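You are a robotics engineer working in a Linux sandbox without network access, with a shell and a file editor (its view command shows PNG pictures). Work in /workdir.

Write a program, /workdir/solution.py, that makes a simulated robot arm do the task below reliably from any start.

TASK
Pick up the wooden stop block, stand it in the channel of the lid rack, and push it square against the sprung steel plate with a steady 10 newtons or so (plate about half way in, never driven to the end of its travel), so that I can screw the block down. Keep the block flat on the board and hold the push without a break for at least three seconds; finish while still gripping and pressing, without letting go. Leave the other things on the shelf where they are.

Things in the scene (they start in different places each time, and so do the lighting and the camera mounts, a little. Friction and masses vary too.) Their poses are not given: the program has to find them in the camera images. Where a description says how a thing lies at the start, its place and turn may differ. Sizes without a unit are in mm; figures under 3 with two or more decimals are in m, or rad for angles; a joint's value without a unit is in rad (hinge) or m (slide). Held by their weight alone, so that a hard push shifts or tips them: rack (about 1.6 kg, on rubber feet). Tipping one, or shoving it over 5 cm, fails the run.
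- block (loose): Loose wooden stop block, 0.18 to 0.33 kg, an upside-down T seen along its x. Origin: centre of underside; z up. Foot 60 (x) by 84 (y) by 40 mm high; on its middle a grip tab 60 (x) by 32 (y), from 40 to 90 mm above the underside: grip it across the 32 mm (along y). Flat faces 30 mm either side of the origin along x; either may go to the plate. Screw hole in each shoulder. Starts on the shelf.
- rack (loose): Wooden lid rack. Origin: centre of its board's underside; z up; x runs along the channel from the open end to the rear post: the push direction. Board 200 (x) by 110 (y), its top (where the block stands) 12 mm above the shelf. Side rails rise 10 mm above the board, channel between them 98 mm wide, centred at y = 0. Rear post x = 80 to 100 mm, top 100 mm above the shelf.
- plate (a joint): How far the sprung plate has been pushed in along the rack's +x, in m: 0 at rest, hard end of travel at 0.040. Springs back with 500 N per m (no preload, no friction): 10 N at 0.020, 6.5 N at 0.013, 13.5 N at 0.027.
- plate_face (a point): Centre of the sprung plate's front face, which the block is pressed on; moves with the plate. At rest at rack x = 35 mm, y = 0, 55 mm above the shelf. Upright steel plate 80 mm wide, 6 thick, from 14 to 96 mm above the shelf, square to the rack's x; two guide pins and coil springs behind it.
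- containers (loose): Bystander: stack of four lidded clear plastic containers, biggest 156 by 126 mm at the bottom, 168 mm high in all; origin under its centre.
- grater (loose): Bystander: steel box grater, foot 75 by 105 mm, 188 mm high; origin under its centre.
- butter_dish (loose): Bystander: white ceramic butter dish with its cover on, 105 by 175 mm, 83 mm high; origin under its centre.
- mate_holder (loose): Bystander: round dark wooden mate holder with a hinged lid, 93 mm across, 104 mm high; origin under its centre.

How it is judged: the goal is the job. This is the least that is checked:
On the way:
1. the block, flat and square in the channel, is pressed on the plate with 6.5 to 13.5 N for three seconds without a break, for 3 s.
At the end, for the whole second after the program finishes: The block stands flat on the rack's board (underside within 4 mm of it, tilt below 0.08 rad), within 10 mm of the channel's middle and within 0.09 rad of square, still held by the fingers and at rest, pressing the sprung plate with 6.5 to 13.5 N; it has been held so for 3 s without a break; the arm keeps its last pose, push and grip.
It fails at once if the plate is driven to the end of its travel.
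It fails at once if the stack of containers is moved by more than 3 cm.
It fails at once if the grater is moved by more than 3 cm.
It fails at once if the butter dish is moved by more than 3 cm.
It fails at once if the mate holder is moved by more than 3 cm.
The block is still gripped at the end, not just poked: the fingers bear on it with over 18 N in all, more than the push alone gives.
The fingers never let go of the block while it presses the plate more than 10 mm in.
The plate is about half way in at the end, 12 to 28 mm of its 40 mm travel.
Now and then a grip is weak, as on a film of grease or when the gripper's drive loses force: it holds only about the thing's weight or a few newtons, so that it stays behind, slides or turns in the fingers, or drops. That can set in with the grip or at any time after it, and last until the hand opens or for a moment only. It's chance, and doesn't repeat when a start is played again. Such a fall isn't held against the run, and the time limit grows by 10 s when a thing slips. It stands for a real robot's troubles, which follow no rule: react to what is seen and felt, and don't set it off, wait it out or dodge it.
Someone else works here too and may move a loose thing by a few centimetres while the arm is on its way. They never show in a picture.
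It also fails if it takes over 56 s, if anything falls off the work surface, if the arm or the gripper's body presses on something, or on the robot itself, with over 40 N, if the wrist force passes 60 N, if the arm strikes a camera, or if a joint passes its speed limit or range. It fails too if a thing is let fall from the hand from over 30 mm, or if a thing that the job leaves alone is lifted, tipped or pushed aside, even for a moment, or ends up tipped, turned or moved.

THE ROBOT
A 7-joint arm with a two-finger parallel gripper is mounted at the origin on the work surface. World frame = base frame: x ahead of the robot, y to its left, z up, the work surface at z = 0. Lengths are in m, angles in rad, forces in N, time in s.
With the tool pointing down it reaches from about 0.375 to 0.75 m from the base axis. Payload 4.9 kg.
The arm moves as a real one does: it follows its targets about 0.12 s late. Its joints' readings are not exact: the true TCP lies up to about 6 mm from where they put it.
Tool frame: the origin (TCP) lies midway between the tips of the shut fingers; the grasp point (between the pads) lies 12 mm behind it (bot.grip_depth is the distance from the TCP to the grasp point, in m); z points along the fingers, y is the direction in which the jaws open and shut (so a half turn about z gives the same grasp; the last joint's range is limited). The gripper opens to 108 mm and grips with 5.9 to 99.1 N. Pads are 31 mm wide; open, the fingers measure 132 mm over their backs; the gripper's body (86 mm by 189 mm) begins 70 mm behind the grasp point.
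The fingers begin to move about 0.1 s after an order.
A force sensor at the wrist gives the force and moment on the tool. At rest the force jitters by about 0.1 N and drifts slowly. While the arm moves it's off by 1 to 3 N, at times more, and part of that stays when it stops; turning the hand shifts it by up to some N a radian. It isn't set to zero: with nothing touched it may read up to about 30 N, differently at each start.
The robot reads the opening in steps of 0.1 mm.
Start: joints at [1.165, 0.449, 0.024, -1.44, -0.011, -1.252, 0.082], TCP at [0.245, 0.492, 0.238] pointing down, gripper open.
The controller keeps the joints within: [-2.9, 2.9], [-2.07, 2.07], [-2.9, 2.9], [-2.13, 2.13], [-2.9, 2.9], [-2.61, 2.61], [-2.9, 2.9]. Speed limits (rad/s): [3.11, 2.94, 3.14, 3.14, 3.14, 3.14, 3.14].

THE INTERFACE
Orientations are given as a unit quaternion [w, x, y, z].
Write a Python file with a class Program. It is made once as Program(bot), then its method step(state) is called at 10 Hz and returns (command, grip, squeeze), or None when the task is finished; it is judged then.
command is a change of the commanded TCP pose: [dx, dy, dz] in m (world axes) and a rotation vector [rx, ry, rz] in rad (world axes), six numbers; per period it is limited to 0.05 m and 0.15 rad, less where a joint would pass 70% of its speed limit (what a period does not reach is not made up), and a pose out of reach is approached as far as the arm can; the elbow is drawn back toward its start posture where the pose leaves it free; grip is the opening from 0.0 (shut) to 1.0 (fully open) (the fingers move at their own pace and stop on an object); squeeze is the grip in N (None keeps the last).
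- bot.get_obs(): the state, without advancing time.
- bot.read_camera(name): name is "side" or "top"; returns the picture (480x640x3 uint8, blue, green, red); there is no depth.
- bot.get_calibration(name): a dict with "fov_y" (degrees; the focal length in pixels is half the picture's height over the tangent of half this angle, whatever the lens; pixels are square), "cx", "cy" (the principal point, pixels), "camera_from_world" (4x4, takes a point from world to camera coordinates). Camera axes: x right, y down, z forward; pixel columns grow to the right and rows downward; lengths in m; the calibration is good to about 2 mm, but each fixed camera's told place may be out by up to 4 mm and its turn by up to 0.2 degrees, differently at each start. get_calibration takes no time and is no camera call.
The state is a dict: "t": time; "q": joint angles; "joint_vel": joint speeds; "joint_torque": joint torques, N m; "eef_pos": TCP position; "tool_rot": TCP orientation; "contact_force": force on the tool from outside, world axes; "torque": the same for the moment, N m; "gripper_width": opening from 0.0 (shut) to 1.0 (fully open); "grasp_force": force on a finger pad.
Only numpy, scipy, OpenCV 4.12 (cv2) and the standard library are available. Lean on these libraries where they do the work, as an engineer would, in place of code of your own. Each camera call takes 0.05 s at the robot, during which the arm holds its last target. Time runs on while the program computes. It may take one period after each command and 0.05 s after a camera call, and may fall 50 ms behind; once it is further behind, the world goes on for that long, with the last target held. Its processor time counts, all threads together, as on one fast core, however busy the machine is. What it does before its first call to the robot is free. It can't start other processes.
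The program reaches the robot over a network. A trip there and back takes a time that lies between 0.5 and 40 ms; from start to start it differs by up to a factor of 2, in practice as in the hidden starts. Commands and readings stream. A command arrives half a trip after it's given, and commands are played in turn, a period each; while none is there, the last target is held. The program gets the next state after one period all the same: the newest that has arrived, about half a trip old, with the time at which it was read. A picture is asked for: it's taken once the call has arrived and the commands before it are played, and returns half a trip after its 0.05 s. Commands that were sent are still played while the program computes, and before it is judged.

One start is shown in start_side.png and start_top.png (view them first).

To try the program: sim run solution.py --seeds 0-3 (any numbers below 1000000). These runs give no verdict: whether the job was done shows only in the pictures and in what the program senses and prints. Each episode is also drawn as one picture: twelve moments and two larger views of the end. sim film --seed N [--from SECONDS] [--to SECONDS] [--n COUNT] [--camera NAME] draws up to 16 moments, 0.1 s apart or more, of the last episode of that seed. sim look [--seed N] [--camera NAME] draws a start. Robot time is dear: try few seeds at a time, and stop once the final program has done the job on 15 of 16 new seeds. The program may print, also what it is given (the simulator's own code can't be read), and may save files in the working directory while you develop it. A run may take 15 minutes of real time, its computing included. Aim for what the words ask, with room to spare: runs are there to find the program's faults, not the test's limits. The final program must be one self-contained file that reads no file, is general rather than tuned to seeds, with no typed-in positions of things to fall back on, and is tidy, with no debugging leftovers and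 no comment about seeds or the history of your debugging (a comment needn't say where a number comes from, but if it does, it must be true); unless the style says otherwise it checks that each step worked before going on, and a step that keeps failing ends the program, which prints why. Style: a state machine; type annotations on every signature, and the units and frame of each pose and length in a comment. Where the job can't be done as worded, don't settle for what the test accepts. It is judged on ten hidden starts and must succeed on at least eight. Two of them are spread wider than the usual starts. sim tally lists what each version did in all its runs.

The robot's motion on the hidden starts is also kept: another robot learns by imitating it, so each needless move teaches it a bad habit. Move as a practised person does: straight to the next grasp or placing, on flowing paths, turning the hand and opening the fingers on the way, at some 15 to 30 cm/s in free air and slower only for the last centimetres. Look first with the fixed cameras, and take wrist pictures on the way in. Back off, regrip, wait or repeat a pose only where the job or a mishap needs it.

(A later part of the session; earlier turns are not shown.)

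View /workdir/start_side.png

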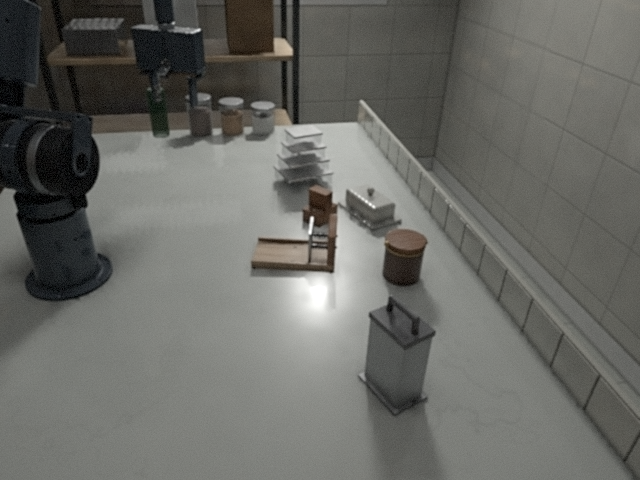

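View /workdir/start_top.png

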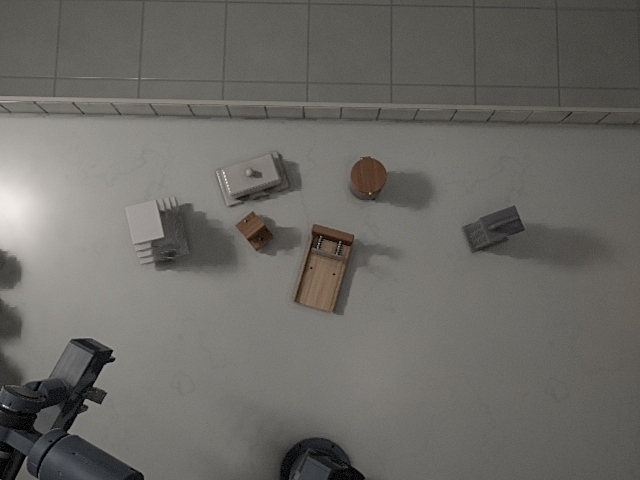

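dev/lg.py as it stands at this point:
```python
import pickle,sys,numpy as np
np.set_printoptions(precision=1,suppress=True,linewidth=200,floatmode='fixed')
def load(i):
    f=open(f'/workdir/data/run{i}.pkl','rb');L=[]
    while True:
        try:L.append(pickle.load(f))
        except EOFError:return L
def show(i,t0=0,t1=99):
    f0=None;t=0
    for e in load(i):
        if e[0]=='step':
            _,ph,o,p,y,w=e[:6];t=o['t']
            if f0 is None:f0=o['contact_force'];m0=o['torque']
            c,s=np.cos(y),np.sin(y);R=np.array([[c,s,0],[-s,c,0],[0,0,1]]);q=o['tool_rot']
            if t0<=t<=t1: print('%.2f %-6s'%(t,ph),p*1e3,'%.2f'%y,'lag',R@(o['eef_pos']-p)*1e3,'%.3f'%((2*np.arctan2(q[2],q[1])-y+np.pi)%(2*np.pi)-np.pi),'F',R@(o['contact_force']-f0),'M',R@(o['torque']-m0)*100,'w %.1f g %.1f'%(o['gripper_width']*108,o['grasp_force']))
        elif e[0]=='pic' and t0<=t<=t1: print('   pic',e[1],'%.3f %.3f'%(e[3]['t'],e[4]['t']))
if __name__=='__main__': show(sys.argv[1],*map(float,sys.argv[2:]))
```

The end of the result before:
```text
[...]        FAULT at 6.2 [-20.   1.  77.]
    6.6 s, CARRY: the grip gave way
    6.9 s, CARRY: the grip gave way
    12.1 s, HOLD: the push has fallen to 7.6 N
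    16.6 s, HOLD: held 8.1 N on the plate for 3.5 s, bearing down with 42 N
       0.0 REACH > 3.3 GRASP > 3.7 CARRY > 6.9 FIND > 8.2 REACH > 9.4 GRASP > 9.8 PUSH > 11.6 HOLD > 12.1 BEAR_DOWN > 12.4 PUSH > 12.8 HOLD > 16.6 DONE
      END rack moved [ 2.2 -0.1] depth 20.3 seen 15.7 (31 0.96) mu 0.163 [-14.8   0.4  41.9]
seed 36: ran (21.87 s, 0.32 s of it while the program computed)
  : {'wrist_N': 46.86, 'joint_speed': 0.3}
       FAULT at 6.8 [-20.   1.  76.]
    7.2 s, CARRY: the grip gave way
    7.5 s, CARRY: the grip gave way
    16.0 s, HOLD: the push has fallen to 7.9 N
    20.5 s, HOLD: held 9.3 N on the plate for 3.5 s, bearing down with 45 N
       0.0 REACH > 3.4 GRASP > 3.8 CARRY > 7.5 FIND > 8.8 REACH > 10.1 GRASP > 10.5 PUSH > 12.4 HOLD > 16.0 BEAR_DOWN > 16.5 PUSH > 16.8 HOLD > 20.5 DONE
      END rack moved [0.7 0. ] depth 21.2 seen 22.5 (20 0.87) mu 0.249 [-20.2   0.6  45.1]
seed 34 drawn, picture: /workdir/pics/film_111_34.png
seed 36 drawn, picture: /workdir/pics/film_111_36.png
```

```bash
cd /workdir && python3 dev/lg.py 31 13.6 17.2 | cut -c1-150; echo; python3 dev/lg.py 34 9.7 13.6 | cut -c1-150; echo; python3 dev/lg.py 36 11.9 17.3 | cut -c1-150
```

```text
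13.61 PUSH   [521.3  17.7  67.7] -0.02 lag [-8.8 -0.5  2.1] -0.001 F [-16.7   0.6  38.3] M [  7.9 334.3  16.3] w 31.8 g 90.0
13.71 PUSH   [522.6  17.7  67.8] -0.02 lag [-7.6 -0.5  1.9] -0.001 F [-18.2   0.8  38.2] M [ 10.8 357.0  15.9] w 31.8 g 90.0
13.81 PUSH   [523.7  17.7  67.9] -0.02 lag [-6.8 -0.5  1.9] -0.001 F [-18.9   0.9  38.6] M [ 14.5 377.5  16.3] w 31.8 g 90.0
13.91 PUSH   [524.5  17.7  67.9] -0.02 lag [-6.2 -0.5  1.8] -0.001 F [-19.3   1.0  37.5] M [ 14.8 381.2  18.2] w 31.8 g 90.0
14.01 PUSH   [525.0  17.7  68.0] -0.02 lag [-5.6 -0.5  1.7] -0.001 F [-19.8   1.0  36.5] M [ 11.9 384.0  16.3] w 31.8 g 90.0
14.11 PUSH   [525.5  17.7  68.0] -0.02 lag [-5.3 -0.5  1.7] -0.001 F [-19.6   0.7  35.5] M [ 11.5 387.2  18.0] w 31.8 g 90.0
14.21 HOLD   [525.5  17.7  68.0] -0.02 lag [-4.7 -0.5  1.8] -0.001 F [-19.9   0.7  35.2] M [ 11.3 389.0  17.5] w 31.8 g 90.0
14.31 HOLD   [525.5  17.7  68.0] -0.02 lag [-4.3 -0.5  1.7] -0.001 F [-19.9   1.1  35.4] M [ 12.9 391.0  15.5] w 31.8 g 90.0
14.41 HOLD   [525.5  17.7  68.0] -0.02 lag [-4.2 -0.5  1.7] -0.001 F [-20.3   1.2  35.8] M [ 14.5 397.0  16.9] w 31.8 g 90.0
14.51 HOLD   [525.5  17.7  68.1] -0.02 lag [-4.2 -0.6  1.7] -0.001 F [-20.8   1.3  38.0] M [ 20.3 404.8  16.2] w 31.8 g 90.0
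14.61 HOLD   [525.5  17.7  68.2] -0.02 lag [-4.1 -0.6  1.6] -0.001 F [-21.2   1.5  40.1] M [ 24.4 410.9  17.4] w 31.8 g 90.0
14.71 HOLD   [525.5  17.8  68.3] -0.02 lag [-4.2 -0.6  1.4] -0.001 F [-21.4   1.7  41.8] M [ 26.9 415.7  16.2] w 31.8 g 90.0
14.81 HOLD   [525.5  17.8  68.5] -0.02 lag [-4.2 -0.7  1.2] -0.001 F [-21.6   1.5  42.6] M [ 26.3 415.6  14.9] w 31.8 g 90.0
14.91 HOLD   [525.5  17.8  68.6] -0.02 lag [-4.1 -0.7  1.1] -0.001 F [-21.3   1.2  41.3] M [ 21.7 411.4  16.0] w 31.8 g 90.0
15.01 HOLD   [525.5  17.8  68.7] -0.02 lag [-4.1 -0.7  1.0] -0.001 F [-20.8   0.9  38.7] M [ 13.8 404.1  16.5] w 31.8 g 90.0
15.11 HOLD   [525.5  17.8  68.7] -0.02 lag [-4.1 -0.7  1.0] -0.001 F [-20.3   0.5  36.7] M [  9.8 399.2  17.7] w 31.8 g 90.0
15.21 HOLD   [525.5  17.8  68.7] -0.02 lag [-4.1 -0.7  1.0] -0.001 F [-20.4   0.5  35.4] M [  6.6 396.1  19.5] w 31.8 g 90.0
15.31 HOLD   [525.5  17.8  68.7] -0.02 lag [-4.1 -0.7  1.1] -0.001 F [-20.2   0.5  35.3] M [  5.4 401.3  18.5] w 31.8 g 90.0
15.41 HOLD   [525.5  17.8  68.7] -0.02 lag [-4.1 -0.7  1.1] -0.001 F [-20.4   0.4  35.0] M [  5.0 405.1  17.6] w 31.8 g 90.0
15.51 HOLD   [525.5  17.8  68.7] -0.02 lag [-4.0 -0.7  1.1] -0.001 F [-20.6   0.3  34.6] M [  2.8 410.5  17.3] w 31.8 g 90.0
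15.61 HOLD   [525.5  17.8  68.5] -0.02 lag [-3.7 -0.7  1.2] -0.001 F [-16.4  -0.2  28.1] M [-11.5 305.6  12.8] w 31.8 g 90.0
15.71 HOLD   [525.5  17.8  68.4] -0.02 lag [-3.3 -0.7  1.4] -0.001 F [-16.4  -0.3  28.7] M [-11.1 305.0  13.1] w 31.8 g 90.0
15.81 BEAR_DOWN [525.5  17.8  68.1] -0.02 lag [-3.3 -0.6  1.7] -0.001 F [-17.5  -0.2  31.1] M [ -7.0 331.8  13.3] w 31.8 g 90.0
15.91 BEAR_DOWN [525.5  17.8  67.8] -0.02 lag [-3.3 -0.7  1.9] -0.001 F [-18.6  -0.1  33.5] M [ -1.8 353.2  13.8] w 31.8 g 90.0
16.01 BEAR_DOWN [525.5  17.8  67.7] -0.02 lag [-3.3 -0.6  2.0] -0.001 F [-19.1   0.2  36.7] M [  4.6 361.5  13.9] w 31.8 g 90.0
   pic side 16.108 16.192
16.11 PUSH   [526.5  17.8  67.7] -0.02 lag [-4.3 -0.7  2.0] -0.001 F [-19.5   0.4  39.4] M [ 10.3 370.1  12.2] w 31.8 g 90.0
16.29 PUSH   [527.1  17.8  67.8] -0.02 lag [-4.9 -0.7  1.9] -0.001 F [-20.6   0.8  42.9] M [ 19.2 392.0  13.8] w 31.8 g 90.0
16.39 HOLD   [527.1  17.8  67.8] -0.02 lag [-4.8 -0.7  1.9] -0.001 F [-21.4   0.7  40.4] M [ 15.3 415.4  14.3] w 31.8 g 90.0
16.49 HOLD   [527.1  17.8  67.8] -0.02 lag [-4.7 -0.7  2.0] -0.001 F [-22.3   0.6  39.7] M [ 14.8 444.2  13.2] w 31.8 g 90.0
16.59 HOLD   [527.1  17.8  67.8] -0.02 lag [-4.7 -0.7  2.0] -0.001 F [-22.7   0.8  40.5] M [ 19.0 457.0  16.6] w 31.8 g 90.0
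16.69 HOLD   [527.1  17.8  67.8] -0.02 lag [-4.7 -0.7  2.0] -0.001 F [-23.0   0.7  41.1] M [ 19.1 457.9  15.6] w 31.8 g 90.0
16.79 HOLD   [527.1  17.8  67.8] -0.02 lag [-4.7 -0.7  2.0] -0.001 F [-23.1   0.9  42.1] M [ 22.2 460.8  16.2] w 31.8 g 90.0
16.89 HOLD   [527.1  17.8  67.8] -0.02 lag [-4.7 -0.7  1.9] -0.001 F [-23.5   0.9  42.9] M [ 22.9 464.6  15.2] w 31.8 g 90.0
16.99 HOLD   [527.1  17.8  67.9] -0.02 lag [-4.7 -0.7  1.8] -0.001 F [-23.6   0.9  44.0] M [ 27.6 469.3  15.6] w 31.8 g 90.0
17.09 HOLD   [527.1  17.8  68.0] -0.02 lag [-4.7 -0.7  1.7] -0.001 F [-23.7   1.0  44.4] M [ 27.9 468.3  14.5] w 31.8 g 90.0
17.19 HOLD   [527.1  17.8  68.1] -0.02 lag [-4.7 -0.7  1.6] -0.001 F [-23.6   1.2  44.8] M [ 28.6 469.4  14.1] w 31.8 g 90.0

9.76 PUSH   [ 462.5 -180.5   69.2] 0.14 lag [-0.9  0.3  0.6] -0.000 F [0.2 1.0 2.7] M [ 30.0 -10.5  11.0] w 32.1 g 25.0
9.86 PUSH   [ 464.4 -180.2   68.4] 0.14 lag [-2.9  0.2  1.4] -0.000 F [0.1 1.0 2.4] M [ 32.4 -12.0  14.0] w 31.8 g 89.9
9.96 PUSH   [ 467.4 -179.8   67.8] 0.14 lag [-5.7  0.1  2.0] -0.000 F [-2.0  1.2  9.0] M [44.1 28.7 14.3] w 31.8 g 89.9
10.06 PUSH   [ 470.4 -179.4   67.2] 0.14 lag [-7.3 -0.2  2.5] -0.001 F [-2.4  0.6 12.9] M [49.3 52.2 15.4] w 31.8 g 90.0
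10.16 PUSH   [ 473.4 -178.9   66.9] 0.14 lag [-7.7 -0.7  2.8] -0.001 F [-4.2  1.1 21.4] M [68.6 89.9 16.6] w 31.8 g 90.0
10.26 PUSH   [ 476.3 -178.5   66.8] 0.14 lag [-7.9 -1.2  2.9] -0.001 F [-5.2  1.2 28.1] M [ 80.9 116.6  16.7] w 31.8 g 90.0
10.36 PUSH   [ 479.3 -178.1   66.7] 0.14 lag [-7.9 -1.6  2.9] -0.002 F [-6.0  0.9 31.8] M [ 88.0 131.8  17.6] w 31.8 g 90.0
10.46 PUSH   [ 482.3 -177.7   66.7] 0.14 lag [-8.0 -1.9  3.0] -0.002 F [-6.2  1.2 32.5] M [ 86.9 140.0  17.6] w 31.8 g 90.0
10.56 PUSH   [ 485.2 -177.3   66.6] 0.14 lag [-8.0 -2.1  3.0] -0.002 F [-6.0  0.4 32.9] M [ 83.8 140.0  17.9] w 31.8 g 90.0
10.66 PUSH   [ 488.2 -176.8   66.6] 0.14 lag [-7.9 -2.2  3.0] -0.002 F [-6.4  0.1 33.3] M [ 81.0 142.0  18.8] w 31.8 g 90.0
10.76 PUSH   [ 491.2 -176.4   66.6] 0.14 lag [-8.3 -2.2  3.0] -0.002 F [-7.5  0.3 34.1] M [ 80.8 169.2  23.4] w 31.8 g 90.0
10.86 PUSH   [ 494.1 -176.0   66.6] 0.14 lag [-8.7 -2.2  2.9] -0.002 F [-9.0  0.4 34.8] M [ 80.7 194.0  28.9] w 31.8 g 90.0
10.96 PUSH   [ 497.1 -175.6   66.6] 0.14 lag [-9.2 -2.3  2.9] -0.002 F [-10.3   0.6  35.7] M [ 79.0 220.7  33.1] w 31.8 g 90.0
11.06 PUSH   [ 499.5 -175.3   66.7] 0.14 lag [-9.1 -2.2  2.9] -0.002 F [-12.5   0.7  36.1] M [ 76.5 251.2  39.8] w 31.8 g 90.0
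11.16 PUSH   [ 501.0 -175.1   66.7] 0.14 lag [-8.1 -2.2  2.8] -0.002 F [-13.4   1.0  37.0] M [ 74.0 283.1  43.4] w 31.8 g 90.0
11.26 PUSH   [ 501.7 -174.9   66.8] 0.14 lag [-6.6 -2.3  2.7] -0.002 F [-15.7   2.2  38.0] M [ 72.1 313.2  48.1] w 31.8 g 90.0
11.36 PUSH   [ 502.2 -174.8   66.9] 0.14 lag [-5.5 -2.3  2.6] -0.002 F [-15.7   0.9  37.7] M [ 64.7 329.0  51.3] w 31.8 g 90.0
11.46 PUSH   [ 502.6 -174.8   67.0] 0.14 lag [-5.0 -2.3  2.6] -0.001 F [-15.4   0.1  35.8] M [ 39.5 325.9  47.5] w 31.8 g 90.0
11.56 HOLD   [ 502.6 -174.8   67.0] 0.14 lag [-4.1 -2.2  2.6] -0.001 F [-15.2  -1.4  33.2] M [ 18.2 318.9  49.4] w 31.8 g 90.0
11.66 HOLD   [ 502.6 -174.8   67.0] 0.14 lag [-3.7 -2.2  2.6] -0.001 F [-15.4  -1.9  33.3] M [ 13.5 322.4  48.1] w 31.8 g 90.0
11.76 HOLD   [ 502.6 -174.8   67.0] 0.14 lag [-3.6 -2.2  2.6] -0.001 F [-15.7  -1.6  34.7] M [ 18.6 326.9  47.6] w 31.8 g 90.0
11.86 HOLD   [ 502.6 -174.8   67.0] 0.14 lag [-3.6 -2.3  2.5] -0.001 F [-15.9  -1.1  38.2] M [ 34.6 333.4  49.8] w 31.8 g 90.0
11.96 HOLD   [ 502.7 -174.8   66.8] 0.14 lag [-2.1 -1.9  2.1] -0.001 F [-11.6  -2.4  28.1] M [-28.3 228.5  29.7] w 31.8 g 90.0
12.06 BEAR_DOWN [ 502.7 -174.8   66.5] 0.14 lag [-2.1 -1.9  2.3] -0.001 F [-11.1  -0.6  30.2] M [  7.6 210.8  34.5] w 31.8 g 90.0
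12.16 BEAR_DOWN [ 502.7 -174.8   66.3] 0.14 lag [-2.1 -1.9  2.5] -0.001 F [-11.8   0.2  34.5] M [ 25.0 222.8  34.0] w 31.8 g 90.0
12.26 BEAR_DOWN [ 502.7 -174.8   66.2] 0.14 lag [-2.1 -1.9  2.7] -0.001 F [-12.8   0.8  36.6] M [ 40.7 246.0  34.4] w 31.8 g 90.0
   pic side 12.358 12.442
12.36 PUSH   [ 503.6 -174.7   66.2] 0.14 lag [-3.1 -1.9  2.7] -0.001 F [-13.6   1.4  38.4] M [ 55.5 267.1  34.2] w 31.8 g 90.0
12.54 PUSH   [ 504.8 -174.5   66.2] 0.14 lag [-4.2 -2.0  2.7] -0.001 F [-14.4   2.0  40.0] M [ 64.0 283.4  34.5] w 31.8 g 90.0
12.64 PUSH   [ 505.3 -174.4   66.1] 0.14 lag [-4.7 -2.0  2.7] -0.001 F [-14.8   0.4  36.2] M [ 33.0 291.9  36.6] w 31.8 g 90.0
12.74 PUSH   [ 505.8 -174.3   66.0] 0.14 lag [-4.8 -2.0  2.9] -0.001 F [-14.8   0.3  33.1] M [ 20.9 282.1  31.0] w 31.8 g 90.0
12.84 HOLD   [ 505.8 -174.3   66.0] 0.14 lag [-3.5 -2.0  2.9] -0.001 F [-13.7  -0.2  34.0] M [ 23.6 271.5  28.5] w 31.8 g 90.0
12.94 HOLD   [ 505.8 -174.3   66.0] 0.14 lag [-3.0 -2.0  2.9] -0.001 F [-14.2   0.1  35.5] M [ 27.5 283.3  28.0] w 31.8 g 90.0
13.04 HOLD   [ 505.8 -174.3   65.9] 0.14 lag [-2.8 -2.0  3.0] -0.001 F [-14.5   0.3  36.1] M [ 30.7 283.8  27.4] w 31.8 g 90.0
13.14 HOLD   [ 505.8 -174.3   65.9] 0.14 lag [-2.8 -2.1  3.0] -0.001 F [-14.7   0.7  38.6] M [ 42.1 290.0  27.3] w 31.8 g 90.0
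13.24 HOLD   [ 505.8 -174.3   65.9] 0.14 lag [-2.8 -2.1  3.0] -0.001 F [-15.3   1.4  41.5] M [ 52.6 297.8  27.6] w 31.8 g 90.0
13.34 HOLD   [ 505.8 -174.3   65.9] 0.14 lag [-2.8 -2.1  2.9] -0.001 F [-15.5   1.6  44.2] M [ 62.6 303.8  28.0] w 31.8 g 90.0
13.44 HOLD   [ 505.8 -174.2   66.1] 0.14 lag [-2.8 -2.1  2.7] -0.001 F [-15.9   2.1  46.4] M [ 71.7 306.0  27.5] w 31.8 g 90.0
13.54 HOLD   [ 505.8 -174.2   66.2] 0.14 lag [-2.8 -2.2  2.6] -0.001 F [-15.9   1.8  44.8] M [ 67.1 312.3  27.3] w 31.8 g 90.0

11.96 PUSH   [ 547.6 -290.5   66.4] -0.10 lag [-8.5 -2.7  3.4] -0.002 F [-16.6   1.2  36.6] M [ 72.7 323.4  30.8] w 31.8 g 90.0
12.06 PUSH   [ 548.3 -290.6   66.5] -0.10 lag [-6.9 -2.7  3.3] -0.002 F [-17.6   1.8  37.2] M [ 73.1 343.8  31.9] w 31.8 g 90.0
12.16 PUSH   [ 548.8 -290.6   66.6] -0.10 lag [-5.7 -2.7  3.2] -0.002 F [-18.4   1.7  37.7] M [ 74.0 362.5  30.6] w 31.8 g 90.0
12.26 PUSH   [ 549.3 -290.6   66.6] -0.10 lag [-5.3 -2.7  3.2] -0.002 F [-18.5   1.6  36.4] M [ 69.6 364.2  30.2] w 31.8 g 90.0
12.36 HOLD   [ 549.3 -290.6   66.6] -0.10 lag [-4.7 -2.8  3.2] -0.002 F [-18.8   0.8  35.5] M [ 58.4 363.0  29.0] w 31.8 g 90.0
12.46 HOLD   [ 549.3 -290.6   66.6] -0.10 lag [-4.2 -2.8  3.2] -0.002 F [-18.6   0.7  34.7] M [ 51.3 360.8  25.8] w 31.8 g 90.0
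12.56 HOLD   [ 549.3 -290.6   66.6] -0.10 lag [-3.9 -2.7  3.2] -0.002 F [-18.6   0.3  34.6] M [ 43.8 360.0  25.7] w 31.8 g 90.0
12.66 HOLD   [ 549.3 -290.6   66.6] -0.10 lag [-3.8 -2.7  3.2] -0.002 F [-18.2  -0.4  34.0] M [ 31.3 352.9  25.0] w 31.8 g 90.0
12.76 HOLD   [ 549.3 -290.6   66.6] -0.10 lag [-3.7 -2.7  3.2] -0.001 F [-18.0  -0.9  33.9] M [ 21.8 347.5  22.5] w 31.8 g 90.0
12.86 HOLD   [ 549.3 -290.6   66.6] -0.10 lag [-3.7 -2.7  3.2] -0.001 F [-18.0  -1.2  34.2] M [ 18.4 345.8  20.5] w 31.8 g 90.0
12.96 HOLD   [ 549.3 -290.6   66.6] -0.10 lag [-3.7 -2.7  3.2] -0.001 F [-18.2  -1.0  35.1] M [ 26.1 352.7  22.8] w 31.8 g 90.0
13.06 HOLD   [ 549.3 -290.6   66.6] -0.10 lag [-3.7 -2.7  3.2] -0.001 F [-18.5  -0.6  36.0] M [ 31.0 355.9  22.1] w 31.8 g 90.0
13.16 HOLD   [ 549.3 -290.6   66.6] -0.10 lag [-3.6 -2.7  3.2] -0.001 F [-18.7  -0.5  36.9] M [ 35.8 361.4  22.6] w 31.8 g 90.0
13.26 HOLD   [ 549.3 -290.6   66.7] -0.10 lag [-3.6 -2.7  3.1] -0.001 F [-18.8  -0.4  37.6] M [ 37.9 363.7  22.1] w 31.8 g 90.0
13.36 HOLD   [ 549.3 -290.6   66.8] -0.10 lag [-3.6 -2.7  3.0] -0.001 F [-18.9  -0.4  38.2] M [ 40.4 364.6  23.2] w 31.8 g 90.0
13.46 HOLD   [ 549.3 -290.6   66.9] -0.10 lag [-3.6 -2.7  2.9] -0.001 F [-19.0  -0.3  38.9] M [ 43.0 365.1  23.3] w 31.8 g 90.0
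13.56 HOLD   [ 549.3 -290.6   67.0] -0.10 lag [-3.6 -2.7  2.8] -0.001 F [-18.8  -0.2  39.6] M [ 43.2 362.9  22.8] w 31.8 g 90.0
13.66 HOLD   [ 549.3 -290.6   67.1] -0.10 lag [-3.6 -2.7  2.7] -0.001 F [-18.9  -0.2  40.1] M [ 43.8 360.2  21.3] w 31.8 g 90.0
13.76 HOLD   [ 549.3 -290.6   67.2] -0.10 lag [-3.6 -2.7  2.6] -0.001 F [-18.6  -0.2  39.8] M [ 41.6 356.7  23.0] w 31.8 g 90.0
13.86 HOLD   [ 549.3 -290.6   67.3] -0.10 lag [-3.6 -2.7  2.5] -0.001 F [-18.6  -0.5  38.5] M [ 35.1 353.0  22.7] w 31.8 g 90.0
13.96 HOLD   [ 549.3 -290.6   67.3] -0.10 lag [-3.6 -2.7  2.5] -0.001 F [-18.4  -0.7  37.3] M [ 31.1 348.5  22.2] w 31.8 g 90.0
14.06 HOLD   [ 549.3 -290.6   67.3] -0.10 lag [-3.6 -2.7  2.5] -0.001 F [-18.4  -0.9  36.3] M [ 25.6 348.2  21.2] w 31.8 g 90.0
14.16 HOLD   [ 549.3 -290.6   67.3] -0.10 lag [-3.6 -2.7  2.5] -0.001 F [-18.1  -0.8  35.9] M [ 23.7 346.9  21.7] w 31.8 g 90.0
14.26 HOLD   [ 549.3 -290.6   67.3] -0.10 lag [-3.6 -2.7  2.5] -0.001 F [-18.2  -0.9  35.7] M [ 23.7 346.1  23.0] w 31.8 g 90.0
14.36 HOLD   [ 549.3 -290.6   67.3] -0.10 lag [-3.6 -2.7  2.5] -0.001 F [-18.4  -1.0  35.6] M [ 24.8 348.5  22.5] w 31.8 g 90.0
14.46 HOLD   [ 549.3 -290.6   67.3] -0.10 lag [-3.6 -2.7  2.5] -0.001 F [-18.4  -0.7  35.4] M [ 25.3 350.8  23.4] w 31.8 g 90.0
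14.56 HOLD   [ 549.3 -290.6   67.3] -0.10 lag [-3.6 -2.7  2.5] -0.001 F [-18.5  -0.8  35.2] M [ 25.1 353.0  22.3] w 31.8 g 90.0
14.66 HOLD   [ 549.3 -290.6   67.3] -0.10 lag [-3.6 -2.7  2.5] -0.001 F [-18.4  -0.7  35.2] M [ 25.6 354.9  22.1] w 31.8 g 90.0
14.76 HOLD   [ 549.3 -290.6   67.3] -0.10 lag [-3.6 -2.7  2.5] -0.001 F [-18.6  -0.6  35.2] M [ 26.5 357.2  22.0] w 31.8 g 90.0
14.86 HOLD   [ 549.3 -290.6   67.3] -0.10 lag [-3.6 -2.7  2.5] -0.001 F [-18.7  -0.6  34.9] M [ 26.1 357.8  22.6] w 31.8 g 90.0
14.96 HOLD   [ 549.3 -290.6   67.3] -0.10 lag [-3.6 -2.7  2.5] -0.001 F [-18.7  -0.7  35.0] M [ 27.2 358.8  22.7] w 31.8 g 90.0
15.06 HOLD   [ 549.3 -290.6   67.3] -0.10 lag [-3.5 -2.7  2.5] -0.001 F [-18.8  -0.6  34.9] M [ 26.3 361.2  23.9] w 31.8 g 90.0
15.16 HOLD   [ 549.3 -290.6   67.3] -0.10 lag [-3.6 -2.7  2.5] -0.001 F [-18.9  -0.7  34.7] M [ 27.0 362.2  22.6] w 31.8 g 90.0
15.26 HOLD   [ 549.3 -290.6   67.3] -0.10 lag [-3.6 -2.7  2.5] -0.001 F [-19.0  -0.7  34.4] M [ 26.3 364.7  23.3] w 31.8 g 90.0
15.36 HOLD   [ 549.3 -290.6   67.3] -0.10 lag [-3.5 -2.7  2.5] -0.001 F [-19.0  -0.6  34.4] M [ 27.8 364.0  24.4] w 31.8 g 90.0
15.46 HOLD   [ 549.3 -290.6   67.3] -0.10 lag [-3.5 -2.7  2.5] -0.001 F [-19.0  -0.6  34.4] M [ 28.6 366.6  23.1] w 31.8 g 90.0
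15.56 HOLD   [ 549.3 -290.6   67.3] -0.10 lag [-3.6 -2.7  2.5] -0.001 F [-19.0  -0.6  34.4] M [ 28.5 368.4  22.0] w 31.8 g 90.0
15.66 HOLD   [ 549.3 -290.6   67.3] -0.10 lag [-3.6 -2.7  2.5] -0.001 F [-19.0  -0.6  34.3] M [ 29.2 368.6  21.7] w 31.8 g 90.0
15.76 HOLD   [ 549.3 -290.6   67.2] -0.10 lag [-3.5 -2.7  2.6] -0.001 F [-16.1  -1.0  31.7] M [ 19.8 291.9  21.0] w 31.8 g 90.0
15.86 HOLD   [ 549.3 -290.6   67.2] -0.10 lag [-3.2 -2.6  2.6] -0.001 F [-16.2  -1.6  32.6] M [  5.4 303.0  15.9] w 31.8 g 90.0
15.96 BEAR_DOWN [ 549.3 -290.6   66.9] -0.10 lag [-3.2 -2.6  2.9] -0.001 F [-16.4  -1.2  32.8] M [ 10.8 306.6  16.7] w 31.8 g 90.0
16.06 BEAR_DOWN [ 549.3 -290.7   66.7] -0.10 lag [-3.2 -2.6  3.1] -0.001 F [-16.6  -1.2  33.4] M [ 15.4 313.1  18.0] w 31.8 g 90.0
16.16 BEAR_DOWN [ 549.3 -290.7   66.5] -0.10 lag [-3.2 -2.6  3.3] -0.001 F [-17.1  -0.9  33.9] M [ 21.1 319.6  17.1] w 31.8 g 90.0
16.26 BEAR_DOWN [ 549.3 -290.7   66.3] -0.10 lag [-3.2 -2.6  3.5] -0.001 F [-17.6  -0.5  34.6] M [ 28.9 333.4  16.6] w 31.8 g 90.0
16.36 BEAR_DOWN [ 549.3 -290.7   66.2] -0.10 lag [-3.2 -2.6  3.6] -0.001 F [-17.9  -0.2  36.6] M [ 39.3 341.3  18.5] w 31.8 g 90.0
   pic side 16.458 16.558
16.46 PUSH   [ 549.9 -290.7   66.1] -0.10 lag [-3.8 -2.6  3.6] -0.001 F [-18.4   0.1  38.3] M [ 47.9 349.2  18.3] w 31.8 g 90.0
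16.66 PUSH   [ 550.4 -290.8   66.2] -0.10 lag [-4.3 -2.6  3.6] -0.001 F [-18.7   0.3  39.8] M [ 56.5 357.2  19.9] w 31.8 g 90.0
16.76 HOLD   [ 550.4 -290.8   66.2] -0.10 lag [-4.2 -2.6  3.6] -0.001 F [-19.4   0.4  40.3] M [ 55.4 375.3  20.3] w 31.8 g 90.0
16.86 HOLD   [ 550.4 -290.8   66.2] -0.10 lag [-4.2 -2.6  3.6] -0.001 F [-20.4   0.2  38.8] M [ 51.9 399.5  21.3] w 31.8 g 90.0
16.96 HOLD   [ 550.4 -290.8   66.2] -0.10 lag [-4.2 -2.6  3.6] -0.001 F [-21.1   0.3  39.6] M [ 55.5 409.9  21.5] w 31.8 g 90.0
17.06 HOLD   [ 550.4 -290.8   66.0] -0.10 lag [-3.7 -2.6  3.7] -0.001 F [-17.3  -1.1  35.5] M [ 28.0 322.7  18.4] w 31.8 g 90.0
17.16 HOLD   [ 550.4 -290.8   66.0] -0.10 lag [-3.5 -2.6  3.8] -0.001 F [-17.7  -0.6  36.8] M [ 36.2 336.6  18.6] w 31.8 g 90.0
17.26 HOLD   [ 550.4 -290.8   65.9] -0.10 lag [-3.5 -2.6  3.9] -0.001 F [-17.8  -0.5  37.1] M [ 36.6 339.8  19.6] w 31.8 g 90.0
```

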